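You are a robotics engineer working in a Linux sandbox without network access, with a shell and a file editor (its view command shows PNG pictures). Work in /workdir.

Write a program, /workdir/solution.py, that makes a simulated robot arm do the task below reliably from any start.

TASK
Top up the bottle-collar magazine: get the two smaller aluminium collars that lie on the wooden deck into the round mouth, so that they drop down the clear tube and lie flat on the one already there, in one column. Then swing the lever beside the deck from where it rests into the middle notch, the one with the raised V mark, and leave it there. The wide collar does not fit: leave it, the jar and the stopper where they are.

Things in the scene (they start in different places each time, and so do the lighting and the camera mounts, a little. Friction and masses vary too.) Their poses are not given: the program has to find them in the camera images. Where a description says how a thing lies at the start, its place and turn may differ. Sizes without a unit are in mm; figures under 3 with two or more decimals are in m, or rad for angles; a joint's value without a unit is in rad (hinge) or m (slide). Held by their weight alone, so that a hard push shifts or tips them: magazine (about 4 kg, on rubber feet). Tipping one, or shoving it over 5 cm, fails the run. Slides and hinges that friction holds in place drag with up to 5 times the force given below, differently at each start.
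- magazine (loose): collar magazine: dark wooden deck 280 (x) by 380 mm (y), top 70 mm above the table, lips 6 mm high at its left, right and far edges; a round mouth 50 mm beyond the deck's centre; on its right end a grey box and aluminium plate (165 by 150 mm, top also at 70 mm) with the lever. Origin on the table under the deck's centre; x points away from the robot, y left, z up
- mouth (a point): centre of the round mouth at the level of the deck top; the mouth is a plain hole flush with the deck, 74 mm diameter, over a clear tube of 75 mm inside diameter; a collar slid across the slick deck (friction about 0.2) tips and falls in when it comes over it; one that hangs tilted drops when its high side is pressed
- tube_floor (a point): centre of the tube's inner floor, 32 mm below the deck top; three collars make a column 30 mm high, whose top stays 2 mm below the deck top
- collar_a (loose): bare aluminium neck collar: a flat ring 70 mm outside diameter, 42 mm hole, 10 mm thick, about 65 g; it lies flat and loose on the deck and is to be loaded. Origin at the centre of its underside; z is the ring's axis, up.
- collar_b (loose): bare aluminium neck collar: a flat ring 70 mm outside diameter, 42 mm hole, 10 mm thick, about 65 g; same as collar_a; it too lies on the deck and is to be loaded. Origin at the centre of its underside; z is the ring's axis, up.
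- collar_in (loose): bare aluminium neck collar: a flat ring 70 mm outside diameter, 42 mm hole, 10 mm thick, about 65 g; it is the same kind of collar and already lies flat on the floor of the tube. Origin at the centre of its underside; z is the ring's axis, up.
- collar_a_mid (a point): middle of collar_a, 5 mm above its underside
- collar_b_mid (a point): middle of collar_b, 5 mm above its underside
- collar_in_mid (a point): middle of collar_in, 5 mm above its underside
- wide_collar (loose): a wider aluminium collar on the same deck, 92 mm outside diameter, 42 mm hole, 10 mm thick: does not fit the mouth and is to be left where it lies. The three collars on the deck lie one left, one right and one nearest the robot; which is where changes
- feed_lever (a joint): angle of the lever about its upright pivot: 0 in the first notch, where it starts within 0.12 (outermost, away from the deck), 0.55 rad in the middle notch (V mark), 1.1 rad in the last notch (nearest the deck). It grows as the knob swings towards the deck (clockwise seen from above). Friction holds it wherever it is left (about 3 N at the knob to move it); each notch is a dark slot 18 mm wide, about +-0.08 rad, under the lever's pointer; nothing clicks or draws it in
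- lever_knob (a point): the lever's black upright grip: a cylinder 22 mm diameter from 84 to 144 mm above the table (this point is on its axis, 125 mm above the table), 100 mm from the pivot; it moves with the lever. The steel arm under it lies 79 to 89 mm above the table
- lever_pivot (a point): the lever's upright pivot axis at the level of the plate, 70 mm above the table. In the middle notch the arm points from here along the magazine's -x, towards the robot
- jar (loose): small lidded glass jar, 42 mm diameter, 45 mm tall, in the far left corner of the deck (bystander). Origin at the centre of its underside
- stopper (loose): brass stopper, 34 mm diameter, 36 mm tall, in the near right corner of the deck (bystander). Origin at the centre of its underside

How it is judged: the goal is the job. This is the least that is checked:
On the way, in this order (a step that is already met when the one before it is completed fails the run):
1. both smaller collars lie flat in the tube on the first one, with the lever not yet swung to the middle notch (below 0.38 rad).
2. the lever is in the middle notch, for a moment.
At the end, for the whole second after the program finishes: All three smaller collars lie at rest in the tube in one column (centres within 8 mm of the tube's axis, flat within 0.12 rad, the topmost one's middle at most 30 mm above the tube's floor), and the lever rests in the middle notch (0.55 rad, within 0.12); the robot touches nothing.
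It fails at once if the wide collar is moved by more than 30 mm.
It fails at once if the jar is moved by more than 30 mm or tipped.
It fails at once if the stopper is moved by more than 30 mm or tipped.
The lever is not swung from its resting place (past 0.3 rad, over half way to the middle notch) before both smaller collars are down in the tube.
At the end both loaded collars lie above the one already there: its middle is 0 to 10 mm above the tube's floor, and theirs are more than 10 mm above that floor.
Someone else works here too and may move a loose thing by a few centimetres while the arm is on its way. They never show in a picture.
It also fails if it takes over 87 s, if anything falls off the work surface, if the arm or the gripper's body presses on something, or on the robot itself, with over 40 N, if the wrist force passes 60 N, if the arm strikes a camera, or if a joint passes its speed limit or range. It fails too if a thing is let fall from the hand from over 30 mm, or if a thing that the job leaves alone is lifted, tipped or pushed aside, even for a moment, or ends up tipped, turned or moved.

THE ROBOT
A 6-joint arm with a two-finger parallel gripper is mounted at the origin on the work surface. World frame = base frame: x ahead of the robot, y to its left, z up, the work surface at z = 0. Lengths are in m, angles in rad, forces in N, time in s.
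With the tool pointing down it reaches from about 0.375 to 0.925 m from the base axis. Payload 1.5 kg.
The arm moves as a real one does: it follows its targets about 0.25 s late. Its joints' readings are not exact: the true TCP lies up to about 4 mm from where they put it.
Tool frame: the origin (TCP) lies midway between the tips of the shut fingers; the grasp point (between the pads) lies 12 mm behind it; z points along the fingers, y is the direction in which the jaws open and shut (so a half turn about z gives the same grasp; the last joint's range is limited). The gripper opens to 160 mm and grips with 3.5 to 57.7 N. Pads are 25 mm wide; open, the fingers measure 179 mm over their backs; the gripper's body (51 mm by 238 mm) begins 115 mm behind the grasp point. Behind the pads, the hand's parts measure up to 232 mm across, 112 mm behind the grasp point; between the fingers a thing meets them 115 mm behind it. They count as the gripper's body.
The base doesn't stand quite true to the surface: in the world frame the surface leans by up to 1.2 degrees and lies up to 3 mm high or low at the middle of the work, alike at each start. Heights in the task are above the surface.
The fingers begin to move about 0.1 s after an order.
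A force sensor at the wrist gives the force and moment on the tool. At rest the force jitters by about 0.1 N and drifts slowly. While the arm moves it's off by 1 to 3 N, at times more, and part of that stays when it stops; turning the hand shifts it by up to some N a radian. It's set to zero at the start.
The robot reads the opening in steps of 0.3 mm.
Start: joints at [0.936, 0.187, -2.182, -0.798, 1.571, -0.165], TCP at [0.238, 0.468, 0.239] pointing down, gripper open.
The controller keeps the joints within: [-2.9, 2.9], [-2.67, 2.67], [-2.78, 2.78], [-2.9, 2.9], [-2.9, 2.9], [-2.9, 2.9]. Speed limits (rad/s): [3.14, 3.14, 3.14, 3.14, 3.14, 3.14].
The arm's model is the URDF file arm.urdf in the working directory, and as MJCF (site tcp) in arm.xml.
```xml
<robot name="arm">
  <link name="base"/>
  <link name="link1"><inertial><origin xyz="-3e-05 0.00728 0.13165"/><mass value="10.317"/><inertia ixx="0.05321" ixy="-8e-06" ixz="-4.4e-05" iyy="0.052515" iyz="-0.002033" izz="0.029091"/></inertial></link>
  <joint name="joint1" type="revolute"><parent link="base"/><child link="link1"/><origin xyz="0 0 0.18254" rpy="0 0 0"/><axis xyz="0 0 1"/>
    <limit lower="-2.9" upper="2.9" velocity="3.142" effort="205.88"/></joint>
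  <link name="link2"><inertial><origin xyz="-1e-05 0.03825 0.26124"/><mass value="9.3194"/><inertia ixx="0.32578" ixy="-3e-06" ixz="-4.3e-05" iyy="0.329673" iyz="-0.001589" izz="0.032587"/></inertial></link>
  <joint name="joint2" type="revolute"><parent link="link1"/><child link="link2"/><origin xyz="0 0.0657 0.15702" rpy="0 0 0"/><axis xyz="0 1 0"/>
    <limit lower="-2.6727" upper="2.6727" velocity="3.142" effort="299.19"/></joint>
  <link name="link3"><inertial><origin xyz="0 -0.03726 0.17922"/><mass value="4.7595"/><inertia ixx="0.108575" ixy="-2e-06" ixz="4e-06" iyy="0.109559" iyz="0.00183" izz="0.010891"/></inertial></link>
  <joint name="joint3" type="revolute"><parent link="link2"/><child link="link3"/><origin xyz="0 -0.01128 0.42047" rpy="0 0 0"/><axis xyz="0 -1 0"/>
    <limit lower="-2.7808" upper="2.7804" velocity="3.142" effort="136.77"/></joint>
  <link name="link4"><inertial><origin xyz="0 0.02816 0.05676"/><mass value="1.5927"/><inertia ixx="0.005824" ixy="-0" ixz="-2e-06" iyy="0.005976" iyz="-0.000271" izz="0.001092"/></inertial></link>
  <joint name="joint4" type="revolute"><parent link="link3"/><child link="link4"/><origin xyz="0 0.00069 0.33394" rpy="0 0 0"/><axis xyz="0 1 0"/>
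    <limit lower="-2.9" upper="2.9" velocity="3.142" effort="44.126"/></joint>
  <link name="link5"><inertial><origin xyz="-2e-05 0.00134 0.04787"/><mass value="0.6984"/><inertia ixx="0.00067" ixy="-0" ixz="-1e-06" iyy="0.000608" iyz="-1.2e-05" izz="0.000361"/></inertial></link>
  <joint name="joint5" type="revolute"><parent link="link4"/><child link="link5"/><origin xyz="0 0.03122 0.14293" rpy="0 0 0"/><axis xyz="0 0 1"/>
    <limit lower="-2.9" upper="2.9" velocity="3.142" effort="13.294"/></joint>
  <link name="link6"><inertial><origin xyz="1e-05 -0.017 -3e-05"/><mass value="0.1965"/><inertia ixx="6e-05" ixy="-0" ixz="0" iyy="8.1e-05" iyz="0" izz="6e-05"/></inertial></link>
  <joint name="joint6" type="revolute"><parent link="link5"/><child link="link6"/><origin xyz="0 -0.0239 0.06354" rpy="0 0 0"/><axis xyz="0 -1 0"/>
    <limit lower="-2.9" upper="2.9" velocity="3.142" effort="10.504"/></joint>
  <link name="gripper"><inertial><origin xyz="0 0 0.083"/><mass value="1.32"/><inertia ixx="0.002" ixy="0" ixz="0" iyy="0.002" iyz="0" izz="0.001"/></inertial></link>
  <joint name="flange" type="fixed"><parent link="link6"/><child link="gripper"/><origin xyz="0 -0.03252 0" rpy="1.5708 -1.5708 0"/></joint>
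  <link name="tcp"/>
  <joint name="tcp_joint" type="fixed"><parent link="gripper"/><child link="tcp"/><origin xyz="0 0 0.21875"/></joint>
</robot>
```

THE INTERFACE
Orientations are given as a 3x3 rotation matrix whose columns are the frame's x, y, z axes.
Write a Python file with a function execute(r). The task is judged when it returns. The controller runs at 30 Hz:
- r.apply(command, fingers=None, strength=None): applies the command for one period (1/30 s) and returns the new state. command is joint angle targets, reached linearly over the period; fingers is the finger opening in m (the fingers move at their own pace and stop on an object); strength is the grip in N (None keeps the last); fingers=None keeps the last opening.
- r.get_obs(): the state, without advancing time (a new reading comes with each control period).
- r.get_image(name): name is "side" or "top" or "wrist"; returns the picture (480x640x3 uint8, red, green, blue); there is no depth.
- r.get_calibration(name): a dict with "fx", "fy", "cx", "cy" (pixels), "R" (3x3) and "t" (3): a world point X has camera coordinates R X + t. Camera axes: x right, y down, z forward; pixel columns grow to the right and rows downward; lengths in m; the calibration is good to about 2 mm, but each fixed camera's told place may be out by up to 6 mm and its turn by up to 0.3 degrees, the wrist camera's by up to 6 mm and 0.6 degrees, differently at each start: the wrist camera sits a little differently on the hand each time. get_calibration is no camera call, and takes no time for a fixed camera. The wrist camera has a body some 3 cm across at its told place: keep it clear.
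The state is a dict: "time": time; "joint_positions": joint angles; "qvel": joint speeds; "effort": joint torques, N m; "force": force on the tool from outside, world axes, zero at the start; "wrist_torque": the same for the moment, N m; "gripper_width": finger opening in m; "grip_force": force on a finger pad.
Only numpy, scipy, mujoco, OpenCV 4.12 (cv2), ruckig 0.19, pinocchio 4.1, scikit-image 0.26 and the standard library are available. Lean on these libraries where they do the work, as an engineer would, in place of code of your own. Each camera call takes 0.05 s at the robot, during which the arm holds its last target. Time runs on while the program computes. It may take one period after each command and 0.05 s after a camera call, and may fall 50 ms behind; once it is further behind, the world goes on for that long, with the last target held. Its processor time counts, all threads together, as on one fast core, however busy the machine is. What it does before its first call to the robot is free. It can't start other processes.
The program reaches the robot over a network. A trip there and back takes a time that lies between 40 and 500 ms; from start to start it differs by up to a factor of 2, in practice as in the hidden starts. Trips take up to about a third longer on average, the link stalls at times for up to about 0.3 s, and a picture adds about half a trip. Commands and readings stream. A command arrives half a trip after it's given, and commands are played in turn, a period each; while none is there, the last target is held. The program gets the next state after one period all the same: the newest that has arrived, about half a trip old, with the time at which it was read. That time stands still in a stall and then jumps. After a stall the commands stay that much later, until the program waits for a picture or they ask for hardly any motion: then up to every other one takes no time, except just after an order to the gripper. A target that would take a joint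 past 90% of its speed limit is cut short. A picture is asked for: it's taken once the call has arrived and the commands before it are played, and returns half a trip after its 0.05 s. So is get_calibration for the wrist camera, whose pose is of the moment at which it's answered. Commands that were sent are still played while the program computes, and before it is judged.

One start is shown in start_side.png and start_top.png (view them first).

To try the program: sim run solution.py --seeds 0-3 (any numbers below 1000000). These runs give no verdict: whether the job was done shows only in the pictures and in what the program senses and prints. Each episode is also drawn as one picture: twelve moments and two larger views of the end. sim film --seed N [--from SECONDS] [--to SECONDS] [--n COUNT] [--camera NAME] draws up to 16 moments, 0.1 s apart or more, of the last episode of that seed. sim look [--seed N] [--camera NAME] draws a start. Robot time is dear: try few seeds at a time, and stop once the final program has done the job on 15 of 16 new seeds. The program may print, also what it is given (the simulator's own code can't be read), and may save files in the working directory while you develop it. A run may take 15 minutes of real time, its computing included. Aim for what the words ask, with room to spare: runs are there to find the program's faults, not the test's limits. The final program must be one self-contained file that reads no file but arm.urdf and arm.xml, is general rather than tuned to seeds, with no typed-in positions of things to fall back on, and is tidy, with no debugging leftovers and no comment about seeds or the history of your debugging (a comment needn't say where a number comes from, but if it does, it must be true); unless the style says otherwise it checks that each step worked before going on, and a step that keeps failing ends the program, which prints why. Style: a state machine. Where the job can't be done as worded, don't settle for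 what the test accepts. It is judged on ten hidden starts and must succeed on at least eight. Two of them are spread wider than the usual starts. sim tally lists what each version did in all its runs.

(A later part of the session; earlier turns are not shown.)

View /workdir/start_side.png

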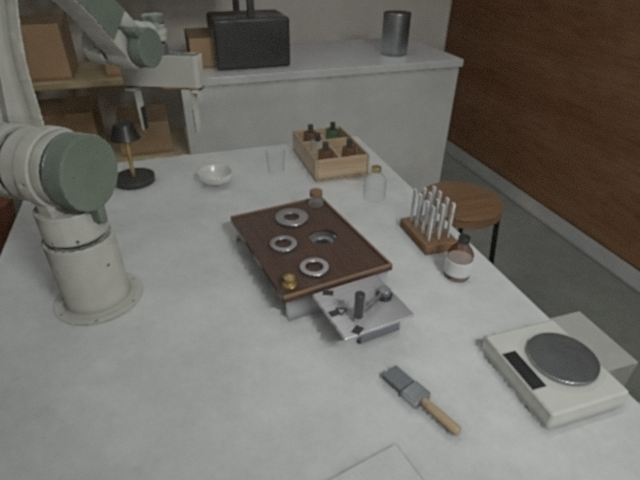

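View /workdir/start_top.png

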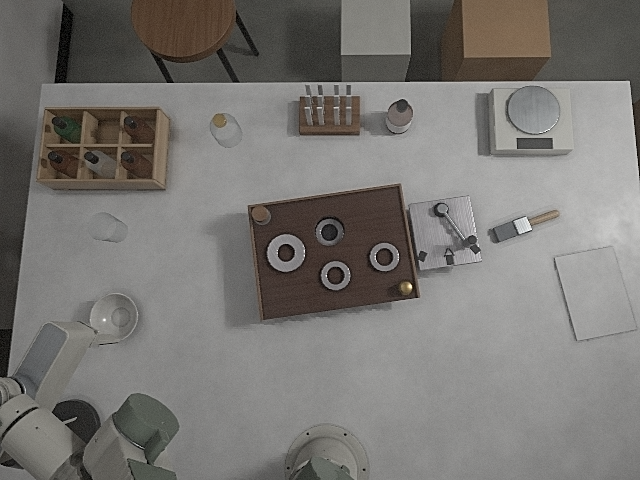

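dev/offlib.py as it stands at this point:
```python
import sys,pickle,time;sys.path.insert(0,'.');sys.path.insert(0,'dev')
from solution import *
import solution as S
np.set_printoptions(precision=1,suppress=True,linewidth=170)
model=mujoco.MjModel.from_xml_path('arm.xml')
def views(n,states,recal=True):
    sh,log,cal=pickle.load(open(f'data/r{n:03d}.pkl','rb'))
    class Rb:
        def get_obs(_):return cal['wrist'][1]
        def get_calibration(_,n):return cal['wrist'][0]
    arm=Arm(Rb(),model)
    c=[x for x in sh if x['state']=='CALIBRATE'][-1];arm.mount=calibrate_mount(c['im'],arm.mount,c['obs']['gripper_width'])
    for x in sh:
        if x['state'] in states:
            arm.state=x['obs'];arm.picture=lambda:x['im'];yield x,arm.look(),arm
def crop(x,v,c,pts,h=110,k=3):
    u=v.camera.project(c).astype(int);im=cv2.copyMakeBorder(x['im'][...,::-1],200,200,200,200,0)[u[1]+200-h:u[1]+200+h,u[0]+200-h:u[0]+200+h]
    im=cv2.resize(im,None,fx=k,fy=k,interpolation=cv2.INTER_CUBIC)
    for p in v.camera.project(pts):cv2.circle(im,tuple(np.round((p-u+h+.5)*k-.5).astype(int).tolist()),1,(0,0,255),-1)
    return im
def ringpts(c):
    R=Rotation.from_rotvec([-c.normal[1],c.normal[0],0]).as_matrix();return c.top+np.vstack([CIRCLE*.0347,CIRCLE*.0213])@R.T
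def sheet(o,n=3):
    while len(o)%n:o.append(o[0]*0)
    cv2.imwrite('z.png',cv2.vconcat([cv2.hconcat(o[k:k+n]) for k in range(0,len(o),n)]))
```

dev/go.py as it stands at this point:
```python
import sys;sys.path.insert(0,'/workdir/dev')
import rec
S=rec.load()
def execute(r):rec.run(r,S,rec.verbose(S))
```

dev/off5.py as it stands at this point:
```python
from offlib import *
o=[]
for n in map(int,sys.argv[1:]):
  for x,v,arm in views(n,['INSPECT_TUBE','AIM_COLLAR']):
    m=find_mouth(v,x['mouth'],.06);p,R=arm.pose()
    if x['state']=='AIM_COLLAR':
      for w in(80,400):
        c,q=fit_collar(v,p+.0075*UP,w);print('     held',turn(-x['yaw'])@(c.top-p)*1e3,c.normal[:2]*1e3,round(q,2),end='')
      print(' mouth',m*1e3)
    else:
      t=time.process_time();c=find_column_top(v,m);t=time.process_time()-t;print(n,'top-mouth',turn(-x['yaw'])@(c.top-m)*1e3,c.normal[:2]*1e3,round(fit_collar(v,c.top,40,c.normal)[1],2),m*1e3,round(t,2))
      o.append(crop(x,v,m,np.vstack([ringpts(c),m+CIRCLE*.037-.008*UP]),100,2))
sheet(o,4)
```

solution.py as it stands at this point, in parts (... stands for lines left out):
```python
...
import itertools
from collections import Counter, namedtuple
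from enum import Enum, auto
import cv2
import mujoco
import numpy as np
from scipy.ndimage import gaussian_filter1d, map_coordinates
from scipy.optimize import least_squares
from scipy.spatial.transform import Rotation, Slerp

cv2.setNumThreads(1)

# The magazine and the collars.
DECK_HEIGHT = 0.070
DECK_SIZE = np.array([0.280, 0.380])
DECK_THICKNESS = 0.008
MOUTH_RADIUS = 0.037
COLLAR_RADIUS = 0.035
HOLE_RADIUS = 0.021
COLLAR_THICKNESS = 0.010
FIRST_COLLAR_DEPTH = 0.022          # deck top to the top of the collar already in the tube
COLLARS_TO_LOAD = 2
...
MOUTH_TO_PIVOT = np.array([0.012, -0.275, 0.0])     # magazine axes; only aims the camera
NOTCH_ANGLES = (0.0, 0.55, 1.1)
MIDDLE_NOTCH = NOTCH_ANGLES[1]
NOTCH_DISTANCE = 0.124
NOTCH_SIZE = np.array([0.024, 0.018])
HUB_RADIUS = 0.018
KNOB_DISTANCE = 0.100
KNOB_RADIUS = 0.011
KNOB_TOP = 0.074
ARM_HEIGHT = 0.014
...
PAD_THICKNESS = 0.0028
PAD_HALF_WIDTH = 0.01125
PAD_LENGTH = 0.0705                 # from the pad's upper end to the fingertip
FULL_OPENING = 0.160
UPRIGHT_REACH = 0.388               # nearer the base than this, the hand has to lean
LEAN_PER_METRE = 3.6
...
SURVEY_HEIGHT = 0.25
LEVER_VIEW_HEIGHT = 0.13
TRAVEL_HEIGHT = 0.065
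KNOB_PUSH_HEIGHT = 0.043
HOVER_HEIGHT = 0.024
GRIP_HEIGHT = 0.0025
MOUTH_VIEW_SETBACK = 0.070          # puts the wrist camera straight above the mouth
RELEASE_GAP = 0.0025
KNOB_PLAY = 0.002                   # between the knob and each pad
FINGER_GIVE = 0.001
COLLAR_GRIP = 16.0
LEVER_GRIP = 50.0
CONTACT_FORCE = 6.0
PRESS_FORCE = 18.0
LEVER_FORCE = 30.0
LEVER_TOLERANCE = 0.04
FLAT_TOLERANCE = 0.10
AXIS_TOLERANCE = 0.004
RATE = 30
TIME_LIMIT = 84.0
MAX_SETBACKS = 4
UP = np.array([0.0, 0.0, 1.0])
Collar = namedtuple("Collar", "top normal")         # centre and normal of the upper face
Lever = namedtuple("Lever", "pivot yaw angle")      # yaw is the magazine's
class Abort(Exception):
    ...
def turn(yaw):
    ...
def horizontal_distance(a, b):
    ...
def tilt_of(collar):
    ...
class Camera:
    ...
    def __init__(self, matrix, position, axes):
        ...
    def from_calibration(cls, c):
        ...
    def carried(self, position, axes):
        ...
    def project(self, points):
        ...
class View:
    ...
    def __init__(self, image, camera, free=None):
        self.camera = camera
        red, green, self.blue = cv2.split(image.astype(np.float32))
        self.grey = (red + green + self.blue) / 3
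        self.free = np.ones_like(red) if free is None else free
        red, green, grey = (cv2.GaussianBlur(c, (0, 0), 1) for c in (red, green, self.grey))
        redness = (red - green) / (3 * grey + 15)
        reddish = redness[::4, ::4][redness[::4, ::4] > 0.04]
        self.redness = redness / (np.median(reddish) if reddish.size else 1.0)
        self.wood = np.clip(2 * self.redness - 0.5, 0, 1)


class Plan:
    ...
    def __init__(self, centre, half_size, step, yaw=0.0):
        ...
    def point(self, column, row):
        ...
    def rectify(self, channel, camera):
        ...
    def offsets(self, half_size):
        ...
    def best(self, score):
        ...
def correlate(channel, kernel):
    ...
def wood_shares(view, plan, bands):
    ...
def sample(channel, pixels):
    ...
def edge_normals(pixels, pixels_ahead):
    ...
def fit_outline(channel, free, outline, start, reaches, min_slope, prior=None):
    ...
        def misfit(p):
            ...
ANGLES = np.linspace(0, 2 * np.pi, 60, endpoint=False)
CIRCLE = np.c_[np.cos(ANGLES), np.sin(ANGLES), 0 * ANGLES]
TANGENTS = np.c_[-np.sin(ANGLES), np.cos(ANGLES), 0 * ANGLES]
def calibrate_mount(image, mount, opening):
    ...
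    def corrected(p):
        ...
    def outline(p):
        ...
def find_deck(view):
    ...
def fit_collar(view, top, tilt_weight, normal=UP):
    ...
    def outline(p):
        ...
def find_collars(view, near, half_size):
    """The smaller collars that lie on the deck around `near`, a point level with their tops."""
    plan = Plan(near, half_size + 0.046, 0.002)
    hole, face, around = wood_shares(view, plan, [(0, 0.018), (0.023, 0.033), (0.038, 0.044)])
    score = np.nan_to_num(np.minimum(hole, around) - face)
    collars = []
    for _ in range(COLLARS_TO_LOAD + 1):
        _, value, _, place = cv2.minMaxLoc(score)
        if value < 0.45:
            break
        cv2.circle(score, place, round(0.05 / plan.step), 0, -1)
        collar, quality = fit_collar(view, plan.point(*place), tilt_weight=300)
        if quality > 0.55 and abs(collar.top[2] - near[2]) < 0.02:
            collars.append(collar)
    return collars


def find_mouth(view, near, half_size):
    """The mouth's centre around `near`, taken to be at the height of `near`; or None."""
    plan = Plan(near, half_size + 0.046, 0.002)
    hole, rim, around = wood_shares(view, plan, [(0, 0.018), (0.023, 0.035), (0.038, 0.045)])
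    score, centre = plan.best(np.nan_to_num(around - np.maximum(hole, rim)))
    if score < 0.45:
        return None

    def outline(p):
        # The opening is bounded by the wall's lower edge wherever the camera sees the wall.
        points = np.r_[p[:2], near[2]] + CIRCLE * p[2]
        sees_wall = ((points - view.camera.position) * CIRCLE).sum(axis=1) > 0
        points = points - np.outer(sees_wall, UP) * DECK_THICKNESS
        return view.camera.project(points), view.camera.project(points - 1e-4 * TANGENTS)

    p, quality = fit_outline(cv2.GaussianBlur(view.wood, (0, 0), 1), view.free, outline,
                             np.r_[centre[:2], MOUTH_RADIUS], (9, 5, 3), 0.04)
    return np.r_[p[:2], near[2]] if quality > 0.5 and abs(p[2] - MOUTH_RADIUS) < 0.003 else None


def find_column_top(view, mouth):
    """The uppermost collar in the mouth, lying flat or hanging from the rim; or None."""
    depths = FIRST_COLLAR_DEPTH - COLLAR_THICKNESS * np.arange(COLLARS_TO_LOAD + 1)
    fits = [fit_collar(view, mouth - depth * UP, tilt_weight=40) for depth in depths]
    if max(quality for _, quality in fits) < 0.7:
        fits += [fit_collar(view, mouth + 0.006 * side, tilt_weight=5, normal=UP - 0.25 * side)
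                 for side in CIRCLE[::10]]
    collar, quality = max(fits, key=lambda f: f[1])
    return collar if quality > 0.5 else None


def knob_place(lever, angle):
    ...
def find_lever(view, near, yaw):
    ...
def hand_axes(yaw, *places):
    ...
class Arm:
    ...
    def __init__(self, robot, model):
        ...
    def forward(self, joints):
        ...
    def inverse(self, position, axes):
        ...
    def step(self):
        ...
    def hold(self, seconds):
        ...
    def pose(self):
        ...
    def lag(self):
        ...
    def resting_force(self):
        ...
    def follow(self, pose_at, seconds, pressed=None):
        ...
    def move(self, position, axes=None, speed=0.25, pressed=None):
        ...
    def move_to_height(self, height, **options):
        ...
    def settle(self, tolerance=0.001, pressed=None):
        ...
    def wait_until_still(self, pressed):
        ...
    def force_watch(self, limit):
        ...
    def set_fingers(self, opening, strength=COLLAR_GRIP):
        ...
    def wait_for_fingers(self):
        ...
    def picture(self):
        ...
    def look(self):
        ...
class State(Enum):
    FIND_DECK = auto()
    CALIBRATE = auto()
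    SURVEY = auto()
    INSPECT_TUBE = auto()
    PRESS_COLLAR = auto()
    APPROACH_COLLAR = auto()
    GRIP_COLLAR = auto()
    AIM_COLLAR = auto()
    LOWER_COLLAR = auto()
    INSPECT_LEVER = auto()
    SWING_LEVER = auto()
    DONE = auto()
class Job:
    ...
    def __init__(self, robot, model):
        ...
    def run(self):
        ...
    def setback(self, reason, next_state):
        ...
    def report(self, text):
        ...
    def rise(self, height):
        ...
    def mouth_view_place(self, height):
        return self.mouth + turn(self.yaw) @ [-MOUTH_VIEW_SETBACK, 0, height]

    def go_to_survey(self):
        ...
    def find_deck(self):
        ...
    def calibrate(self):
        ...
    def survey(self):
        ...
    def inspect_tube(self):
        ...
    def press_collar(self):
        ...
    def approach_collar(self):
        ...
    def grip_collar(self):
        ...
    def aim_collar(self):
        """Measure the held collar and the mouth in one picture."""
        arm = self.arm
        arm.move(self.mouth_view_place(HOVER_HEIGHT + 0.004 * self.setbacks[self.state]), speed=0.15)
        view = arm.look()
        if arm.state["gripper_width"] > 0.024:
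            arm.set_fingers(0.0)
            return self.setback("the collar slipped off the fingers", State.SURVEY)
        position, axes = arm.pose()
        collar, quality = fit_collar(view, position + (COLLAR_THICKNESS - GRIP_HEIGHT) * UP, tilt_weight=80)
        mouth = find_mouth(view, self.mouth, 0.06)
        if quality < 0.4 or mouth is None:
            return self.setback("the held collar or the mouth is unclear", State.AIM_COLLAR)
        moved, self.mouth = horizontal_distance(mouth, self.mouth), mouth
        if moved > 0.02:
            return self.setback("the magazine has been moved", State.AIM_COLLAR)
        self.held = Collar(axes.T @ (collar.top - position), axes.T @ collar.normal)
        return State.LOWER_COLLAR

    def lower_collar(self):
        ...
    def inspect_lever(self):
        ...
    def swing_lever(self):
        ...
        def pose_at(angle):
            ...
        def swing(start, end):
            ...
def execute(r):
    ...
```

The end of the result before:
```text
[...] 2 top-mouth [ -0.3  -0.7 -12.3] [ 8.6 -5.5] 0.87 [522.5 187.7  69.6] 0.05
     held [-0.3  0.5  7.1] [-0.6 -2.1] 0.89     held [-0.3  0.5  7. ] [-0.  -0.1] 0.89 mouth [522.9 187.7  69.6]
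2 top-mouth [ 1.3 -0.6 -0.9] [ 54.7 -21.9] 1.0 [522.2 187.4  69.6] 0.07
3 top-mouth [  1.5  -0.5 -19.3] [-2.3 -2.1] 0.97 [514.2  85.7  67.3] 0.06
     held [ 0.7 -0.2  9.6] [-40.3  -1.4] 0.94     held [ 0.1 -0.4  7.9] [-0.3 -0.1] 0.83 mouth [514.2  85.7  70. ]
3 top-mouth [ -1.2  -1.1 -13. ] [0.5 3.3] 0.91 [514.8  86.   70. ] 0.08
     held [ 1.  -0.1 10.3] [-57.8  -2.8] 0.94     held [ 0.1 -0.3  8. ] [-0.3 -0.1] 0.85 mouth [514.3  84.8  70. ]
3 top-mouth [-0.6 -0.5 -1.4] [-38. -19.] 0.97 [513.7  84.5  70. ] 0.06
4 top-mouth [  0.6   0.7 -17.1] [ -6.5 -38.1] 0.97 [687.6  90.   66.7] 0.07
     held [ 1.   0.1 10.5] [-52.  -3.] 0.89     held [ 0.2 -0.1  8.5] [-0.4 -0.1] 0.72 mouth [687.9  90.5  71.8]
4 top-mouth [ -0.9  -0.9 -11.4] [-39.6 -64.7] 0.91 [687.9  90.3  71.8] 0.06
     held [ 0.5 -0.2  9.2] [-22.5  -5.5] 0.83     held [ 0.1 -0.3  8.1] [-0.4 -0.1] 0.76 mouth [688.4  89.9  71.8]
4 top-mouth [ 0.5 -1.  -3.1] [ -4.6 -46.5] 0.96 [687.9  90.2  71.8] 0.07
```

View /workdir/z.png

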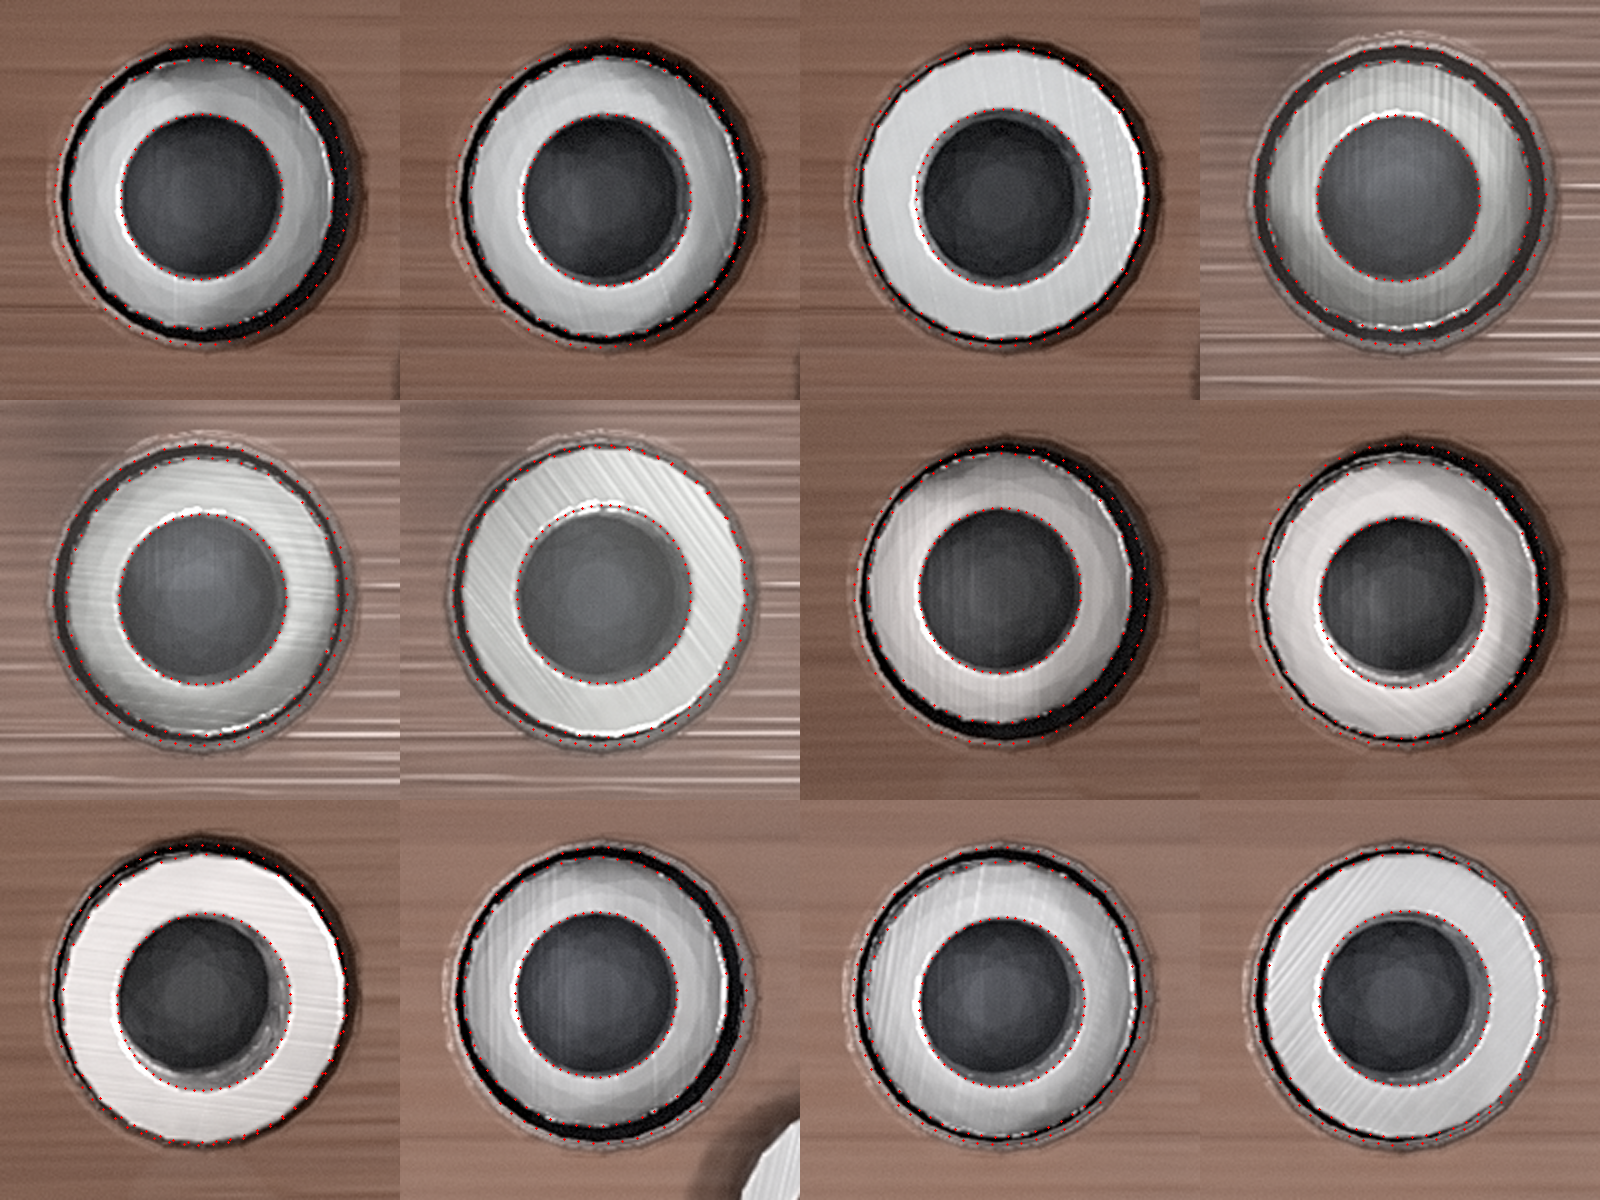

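```bash
cd /workdir; cat > dev/off6.py <<'E'
from offlib import *
o=[]
for n in map(int,sys.argv[1:]):
  for x,v,arm in views(n,['INSPECT_TUBE','AIM_COLLAR']):
    m=find_mouth(v,x['mouth'],.06)
    def pts(p):
        P=np.r_[p[:2],m[2]]+CIRCLE*p[2];sw=((P-v.camera.position)*CIRCLE).sum(1)>0
        return P-np.outer(sw,UP)*DECK_THICKNESS
    def outline(p):P=pts(p);return v.camera.project(P),v.camera.project(P-1e-4*TANGENTS)
    print(n,x['state'][:3],m*1e3,end=' ')
    for ch in(30*np.log(v.grey+10),v.grey):
        p,q=fit_outline(ch,v.free,outline,np.r_[m[:2],.037],(4,3,2),1.5);print(turn(-x['yaw'])[:2,:2]@(p[:2]-m[:2])*1e3,round(p[2]*1e3,2),round(q,2),end=' | ')
        if ch is not v.grey:pp=p
    print()
    if x['state'][0]=='A':o.append(crop(x,v,m,pts(pp),105,2.3))
sheet(o,4)
E
python dev/off6.py 1 2 3 4
```

View /workdir/z.png

```text
1 INS [616.3 180.3  68. ] [ 0.5 -1.4] 36.6 0.92 | [ 0.5 -1.4] 36.72 0.92 | 
1 AIM [616.9 179.8  71.1] [-0.  -1.2] 36.29 0.97 | [ 0.  -1.1] 36.41 1.0 | 
1 INS [616.5 180.4  71.1] [ 0.4 -1.2] 36.24 0.93 | [ 0.4 -1.2] 36.41 0.92 | 
1 AIM [617.4 180.1  71.1] [ 0.1 -1.2] 36.31 0.95 | [ 0.1 -1.2] 36.43 0.98 | 
1 INS [616.7 179.7  71.1] [ 0.2 -0.5] 36.63 0.98 | [ 0.2 -0.5] 36.69 0.92 | 
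2 INS [522.4 187.5  66.7] [0.3 0.2] 36.78 1.0 | [0.3 0.2] 36.84 1.0 | 
2 AIM [522.2 187.7  69.6] [0.5 0.3] 36.5 1.0 | [0.5 0.4] 36.54 1.0 | 
2 INS [522.5 187.7  69.6] [0.4 0.2] 36.51 1.0 | [0.4 0.2] 36.57 1.0 | 
2 AIM [522.9 187.7  69.6] [0.5 0.4] 36.54 1.0 | [0.5 0.4] 36.58 1.0 | 
2 INS [522.2 187.4  69.6] [0.7 0. ] 36.76 0.72 | [0.7 0. ] 36.82 0.77 | 
3 INS [514.2  85.7  67.3] [ 0.9 -1.3] 36.64 0.9 | [ 0.8 -1.3] 36.75 0.92 | 
3 AIM [514.2  85.7  70. ] [ 1.  -0.5] 36.23 0.9 | [ 1.  -0.4] 36.34 0.92 | 
3 INS [514.8  86.   70. ] [ 0.3 -1.2] 36.46 0.93 | [ 0.4 -1.3] 36.56 0.95 | 
3 AIM [514.3  84.8  70. ] [ 0.7 -0.3] 36.25 0.83 | [ 0.8 -0.2] 36.31 0.82 | 
3 INS [513.7  84.5  70. ] [-0.3 -0.9] 37.85 0.62 | [ 0.5 -1.5] 38.24 0.77 | 
4 INS [687.6  90.   66.7] [0.3 0.2] 36.57 0.95 | [0.3 0.3] 36.71 0.95 | 
4 AIM [687.9  90.5  71.8] [0.4 0.4] 36.01 0.97 | [0.4 0.4] 36.15 1.0 | 
4 INS [687.9  90.3  71.8] [0.2 0.2] 36.15 1.0 | [0.2 0.2] 36.27 1.0 | 
4 AIM [688.4  89.9  71.8] [0.3 0.5] 36.07 1.0 | [0.3 0.5] 36.18 1.0 | 
4 INS [687.9  90.2  71.8] [ 0.1 -1.6] 37.75 0.65 | [0.3 0.2] 36.38 0.68 |
```

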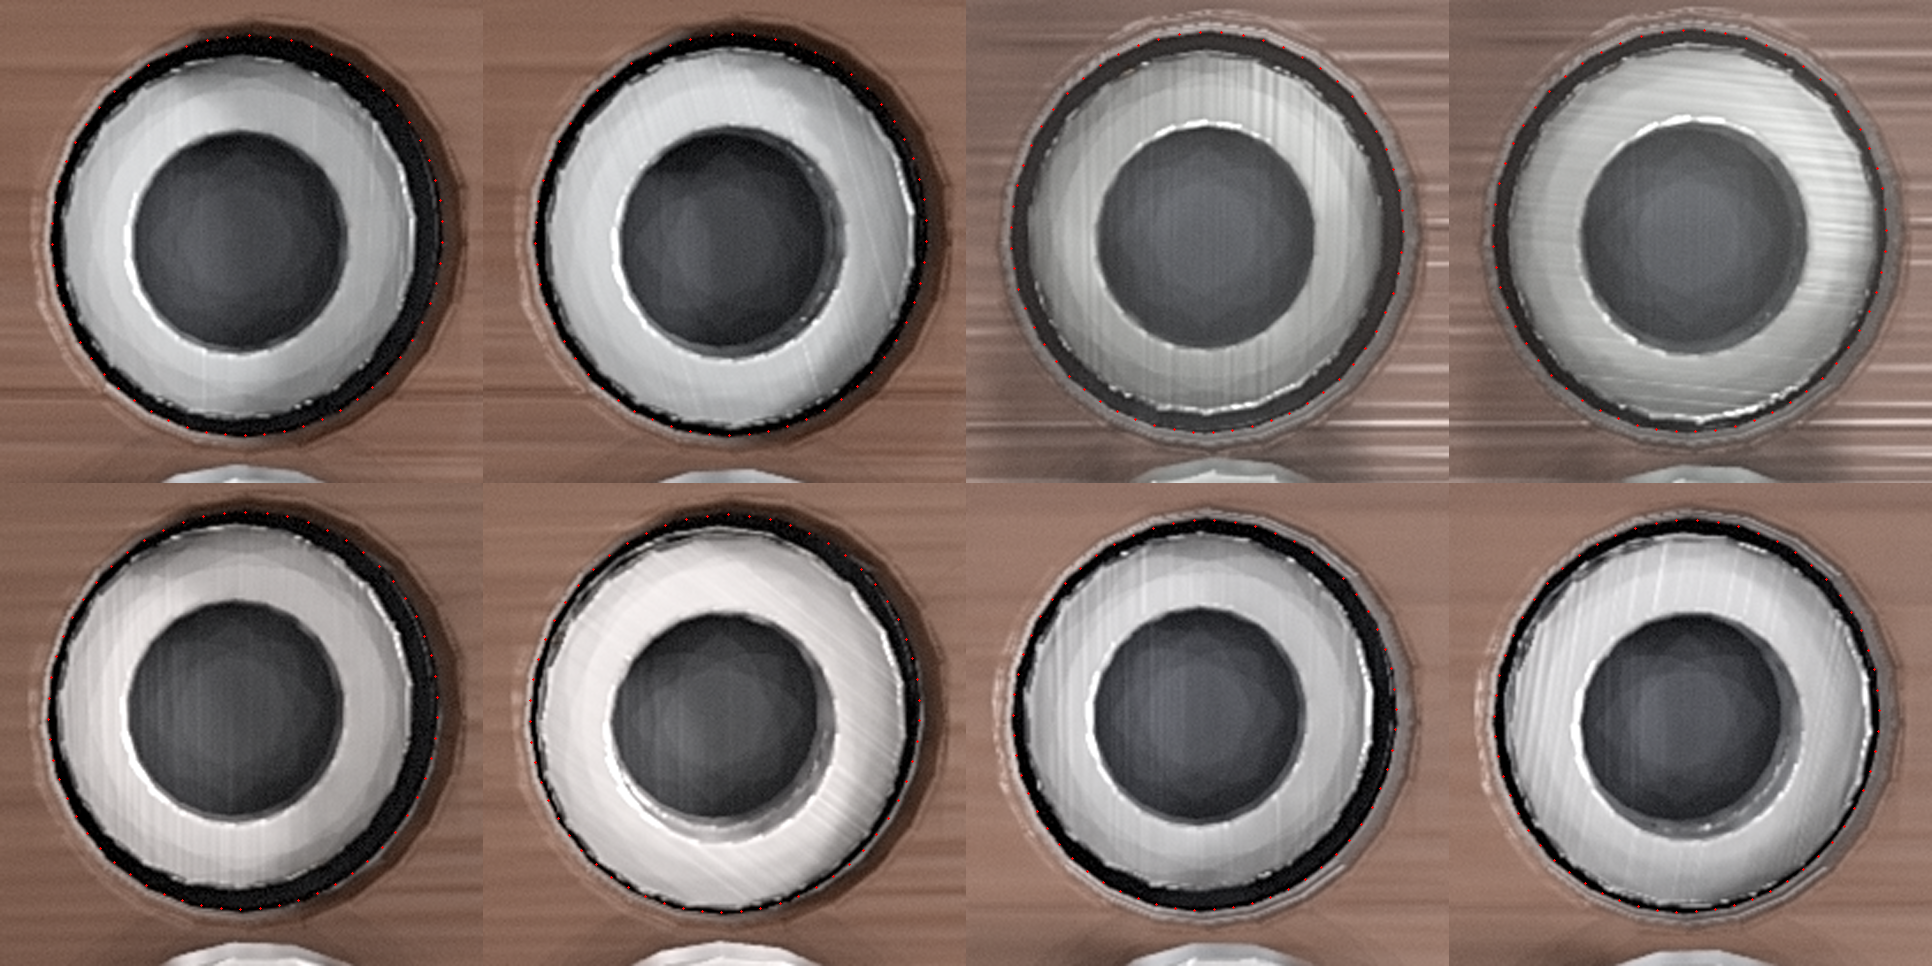

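```bash
cd /workdir; python - <<'E'
s=open('solution.py').read()
def rep(a,b):
    global s
    assert s.count(a)==1,a
    s=s.replace(a,b)
a=s.index("    p, quality = fit_outline(cv2.GaussianBlur(view.wood");b=s.index("def find_column_top")
s=s[:a]+'''    # The edge of the wood's colour is distinct but blurred; the dark gap inside it is sharp.
    rough, rough_quality = fit_outline(cv2.GaussianBlur(view.wood, (0, 0), 1), view.free, outline,
                                       np.r_[centre[:2], MOUTH_RADIUS], (9, 5), 0.04)
    fine, fine_quality = fit_outline(np.log(view.grey + 10), view.free, outline,
                                     np.r_[rough[:2], MOUTH_RADIUS], (4, 3, 2), 0.05)
    for p, good in ((fine, fine_quality > 0.75), (rough, rough_quality > 0.45)):
        if good and abs(p[2] - MOUTH_RADIUS) < 0.003:
            return np.r_[p[:2], near[2]]
    return None


'''+s[b:]
rep("DECK_THICKNESS = 0.008","DECK_THICKNESS = 0.010")
rep("[-MOUTH_VIEW_SETBACK, 0, height]","[-MOUTH_VIEW_SETBACK, self.arm.mount.position[1], height]")
rep('''        collar, quality = fit_collar(view, position + (COLLAR_THICKNESS - GRIP_HEIGHT) * UP, tilt_weight=80)
''','''        top = position + (COLLAR_THICKNESS - GRIP_HEIGHT) * UP
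        level_or_square = [fit_collar(view, top, RIGID, normal) for normal in (UP, -axes[:, 2])]
        collar, quality = max(level_or_square, key=lambda f: f[1])
''')
rep("plan.point(*place), tilt_weight=300)","plan.point(*place), RIGID)")
rep("RATE = 30\n","RIGID = 400                         # a weight that keeps a fitted collar's tilt as it is given\nRATE = 30\n")
rep('''        self.redness = redness / (np.median(reddish) if reddish.size else 1.0)
        self.wood = np.clip(2 * self.redness - 0.5, 0, 1)''','''        self.wood = np.clip(2 * redness / (np.median(reddish) if reddish.size else 1.0) - 0.5, 0, 1)''')
open('solution.py','w').write(s)
E
sim run dev/go.py --seeds 2-5
```

```text
seed 2: ran (42.58 s, 0.71 s of it while the program computed)
  peaks (forces smoothed over 0.04 s; joint_speed as a share of its limit): {'wrist_N': 13.55, 'joint_speed': 0.36}
  printed:
      5.8 s INSPECT_TUBE: column 1.00 collars high, top tilted by 0.001 rad
     10.5 s GRIP_COLLAR: top [622.   33.3  80.2] width 17.7 grip 13.8
     11.7 s AIM_COLLAR: held [ 0.2  0.1 -8.4] n [-0.4  0.2] mouth [688.3  90.7  71.3] d [0.4 0.4]
     17.6 s INSPECT_TUBE: column 2.09 collars high, top tilted by 0.081 rad
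     22.4 s GRIP_COLLAR: top [546.  113.8  80.1] width 17.7 grip 13.6
     23.7 s AIM_COLLAR: held [ 0.1  0.3 -8.1] n [-0.7  0.3] mouth [688.8  90.1  71.3] d [ 0.5 -0. ]
     28.8 s INSPECT_TUBE: column 2.90 collars high, top tilted by 0.027 rad
     31.6 s INSPECT_LEVER: lever at 0.06 rad
     41.1 s INSPECT_LEVER: lever at 0.55 rad
     41.1 s DONE: SUCCESS
    mount [  77.8  -12.7 -200.3] [ 3.5 -1.3 -2.4] [ 6.   1.3 -4.8]
    saved 8
seed 3: ran (41.63 s, 0.45 s of it while the program computed)
  peaks (forces smoothed over 0.04 s; joint_speed as a share of its limit): {'wrist_N': 13.81, 'joint_speed': 0.44}
  printed:
      5.3 s INSPECT_TUBE: column 1.00 collars high, top tilted by 0.006 rad
      9.9 s GRIP_COLLAR: top [469.8 -43.4  79. ] width 17.0 grip 13.8
     11.3 s AIM_COLLAR: held [ 0.1  0.3 -8.3] n [-0.1  0.1] mouth [497.8  59.9  70.5] d [0.2 0.3]
     17.0 s INSPECT_TUBE: column 2.02 collars high, top tilted by 0.002 rad
     21.8 s GRIP_COLLAR: top [382.3 174.9  80.4] width 17.0 grip 13.7
     23.5 s AIM_COLLAR: held [ 0.1  0.2 -7.7] n [-0.4  0.1] mouth [498.2  59.2  70.5] d [ 0.4 -0.2]
     28.4 s INSPECT_TUBE: column 2.98 collars high, top tilted by 0.007 rad
     31.0 s INSPECT_LEVER: lever at 0.07 rad
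     40.1 s INSPECT_LEVER: lever at 0.54 rad
     40.1 s DONE: SUCCESS
    mount [  77.8  -12.7 -200.2] [-1.5 -1.6  0.9] [-3.3  3.8 -0.4]
    saved 5
seed 4: ran (42.58 s, 0.53 s of it while the program computed)
  peaks (forces smoothed over 0.04 s; joint_speed as a share of its limit): {'wrist_N': 6.91, 'joint_speed': 0.39}
  printed:
      5.9 s INSPECT_TUBE: column 1.00 collars high, top tilted by 0.007 rad
     10.7 s GRIP_COLLAR: top [472.6 250.1  80.2] width 17.3 grip 13.8
     12.2 s AIM_COLLAR: held [ 0.  -0.  -8.1] n [-0.1  0.1] mouth [523.6 136.4  70.9] d [ 0.  -0.3]
     18.0 s INSPECT_TUBE: column 2.01 collars high, top tilted by 0.001 rad
     22.7 s GRIP_COLLAR: top [437.2  42.1  80. ] width 18.0 grip 14.1
     24.1 s AIM_COLLAR: held [ 0.1 -0.1 -8.6] n [-0.5  0.1] mouth [523.8 137.2  70.9] d [0.3 0.4]
     29.1 s INSPECT_TUBE: column 2.99 collars high, top tilted by 0.010 rad
     31.8 s INSPECT_LEVER: lever at 0.08 rad
     41.0 s INSPECT_LEVER: lever at 0.55 rad
     41.0 s DONE: SUCCESS
    mount [  77.8  -12.7 -200.3] [-2.8 -1.  -6.3] [-1.   5.2  3.5]
    saved 7
seed 5: ran (40.52 s, 0.43 s of it while the program computed)
  peaks (forces smoothed over 0.04 s; joint_speed as a share of its limit): {'wrist_N': 13.53, 'joint_speed': 0.39}
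  printed:
      5.2 s INSPECT_TUBE: column 1.00 collars high, top tilted by 0.001 rad
      9.8 s GRIP_COLLAR: top [468.5  82.7  80. ] width 17.0 grip 13.8
     11.1 s AIM_COLLAR: held [ 0.1 -0.1 -8.2] n [-0.7  0.2] mouth [509.1 183.9  71.3] d [0.2 0.5]
     16.8 s INSPECT_TUBE: column 1.99 collars high, top tilted by 0.005 rad
     21.3 s GRIP_COLLAR: top [374.9 198.9  80.1] width 17.3 grip 12.9
     22.6 s AIM_COLLAR: held [-0.1 -0.2 -7.4] n [-0.7  0.4] mouth [509.6 183.4  71.3] d [ 0.6 -0.1]
     27.5 s INSPECT_TUBE: column 2.90 collars high, top tilted by 0.007 rad
     30.1 s INSPECT_LEVER: lever at 0.10 rad
     39.0 s INSPECT_LEVER: lever at 0.56 rad
     39.0 s DONE: SUCCESS
    mount [  77.8  -12.7 -200.3] [-5.  -2.7 -3.8] [ 0.9 -0.5 -5.7]
    saved 6
seed 2 drawn, picture: /workdir/pics/film_10_2.png
seed 3 drawn, picture: /workdir/pics/film_10_3.png
seed 4 drawn, picture: /workdir/pics/film_10_4.png
seed 5 drawn, picture: /workdir/pics/film_10_5.png
4 run
```

View /workdir/pics/film_10_4.png

```bash
cd /workdir; python dev/off5.py 5 6 7 8 | grep top-; python - <<'E'
import pickle,numpy as np
for n in range(1,9):
    sh,log,cal=pickle.load(open(f'data/r{n:03d}.pkl','rb'))
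    t=np.array([o['time'] for *_,o in log]);print(n,'first picture',sh[0]['obs']['time'],'maxgap',np.diff(t).max().round(2),'stalls',(np.diff(t)==0).sum())
    for st in('GRIP_COLLAR','LOWER_COLLAR'):
        F=np.array([o['force'] for s,q,f,o in log if s==st]);print('   ',st,np.linalg.norm(F-np.median(F,0),axis=1).max().round(1))
E
```

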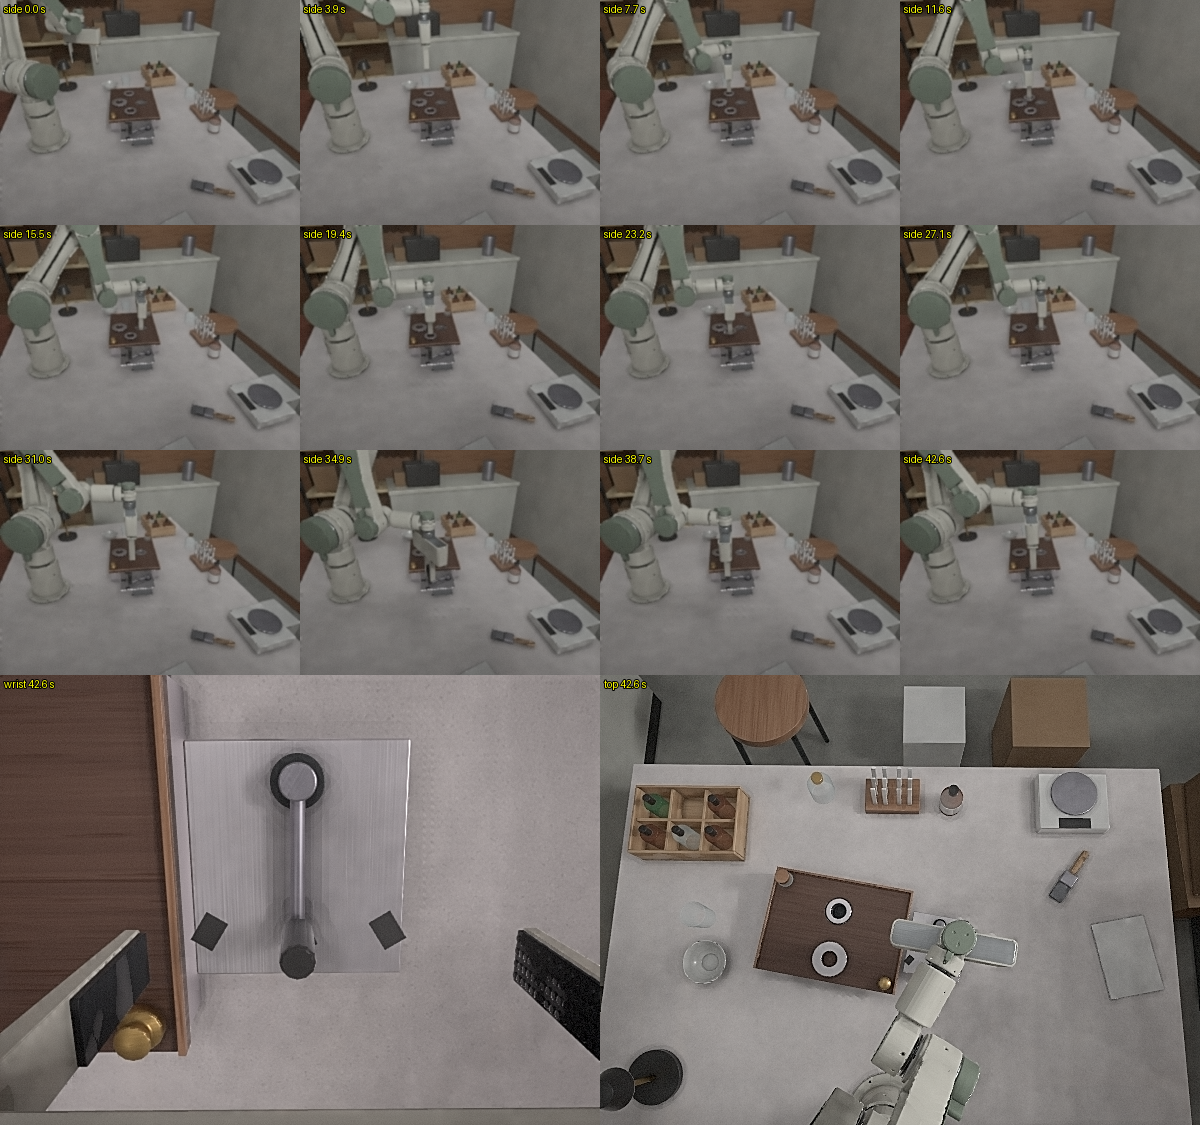

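```text
5 top-mouth [ -0.7  -0.1 -17.7] [4.3 3.9] 0.9 [497.6  59.6  66.2] 0.07
5 top-mouth [  0.3   0.1 -11.8] [-1.6 -1.3] 0.91 [497.8  59.4  70.5] 0.06
5 top-mouth [ 0.4 -0.2 -2.2] [ 6.2 -2.1] 1.0 [497.9  59.3  70.5] 0.06
6 top-mouth [ -0.8  -0.1 -17.2] [-0.3  1. ] 0.95 [508.9 183.3  66.5] 0.07
6 top-mouth [  0.2  -0.1 -12.1] [1.9 4.3] 0.9 [508.9 183.5  71.3] 0.05
6 top-mouth [ 0.4 -0.1 -3. ] [6.3 2. ] 1.0 [509.3 183.1  71.3] 0.06
7 top-mouth [  0.4  -0.3 -18.1] [-2.4  2.6] 0.87 [524.  136.9  66.6] 0.06
7 top-mouth [  0.4  -0.2 -17.8] [-7.   0.1] 0.89 [523.6 136.8  66.6] 0.04
7 top-mouth [  0.6  -0.5 -11.9] [-0.9  0.6] 0.88 [523.6 136.8  70.9] 0.07
7 top-mouth [ 0.4  0.1 -2.1] [4.2 9.6] 1.0 [523.7 137.   70.9] 0.07
8 top-mouth [  0.3   0.5 -17.3] [ 0.7 -1. ] 0.93 [688.   90.2  66.6] 0.05
8 top-mouth [  0.4  -0.5 -11.1] [ -7.7 -80.4] 0.92 [688.3  90.2  71.3] 0.06
8 top-mouth [ 0.8 -0.3 -3. ] [25.8 -7.3] 1.0 [688.6  89.9  71.3] 0.06
1 first picture 0.2917 maxgap 0.33 stalls 10
    GRIP_COLLAR 7.5
    LOWER_COLLAR 1.3
2 first picture 0.275 maxgap 0.38 stalls 0
    GRIP_COLLAR 1.5
    LOWER_COLLAR 1.8
3 first picture 0.3417 maxgap 0.43 stalls 13
    GRIP_COLLAR 1.6
    LOWER_COLLAR 1.8
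4 first picture 0.325 maxgap 0.45 stalls 6
    GRIP_COLLAR 1.5
    LOWER_COLLAR 1.4
5 first picture 0.275 maxgap 0.38 stalls 0
    GRIP_COLLAR 1.5
    LOWER_COLLAR 1.4
6 first picture 0.2417 maxgap 0.35 stalls 2
    GRIP_COLLAR 1.7
    LOWER_COLLAR 1.4
7 first picture 0.3083 maxgap 0.42 stalls 10
    GRIP_COLLAR 1.8
    LOWER_COLLAR 1.5
8 first picture 0.325 maxgap 0.43 stalls 5
    GRIP_COLLAR 1.5
    LOWER_COLLAR 1.4
```

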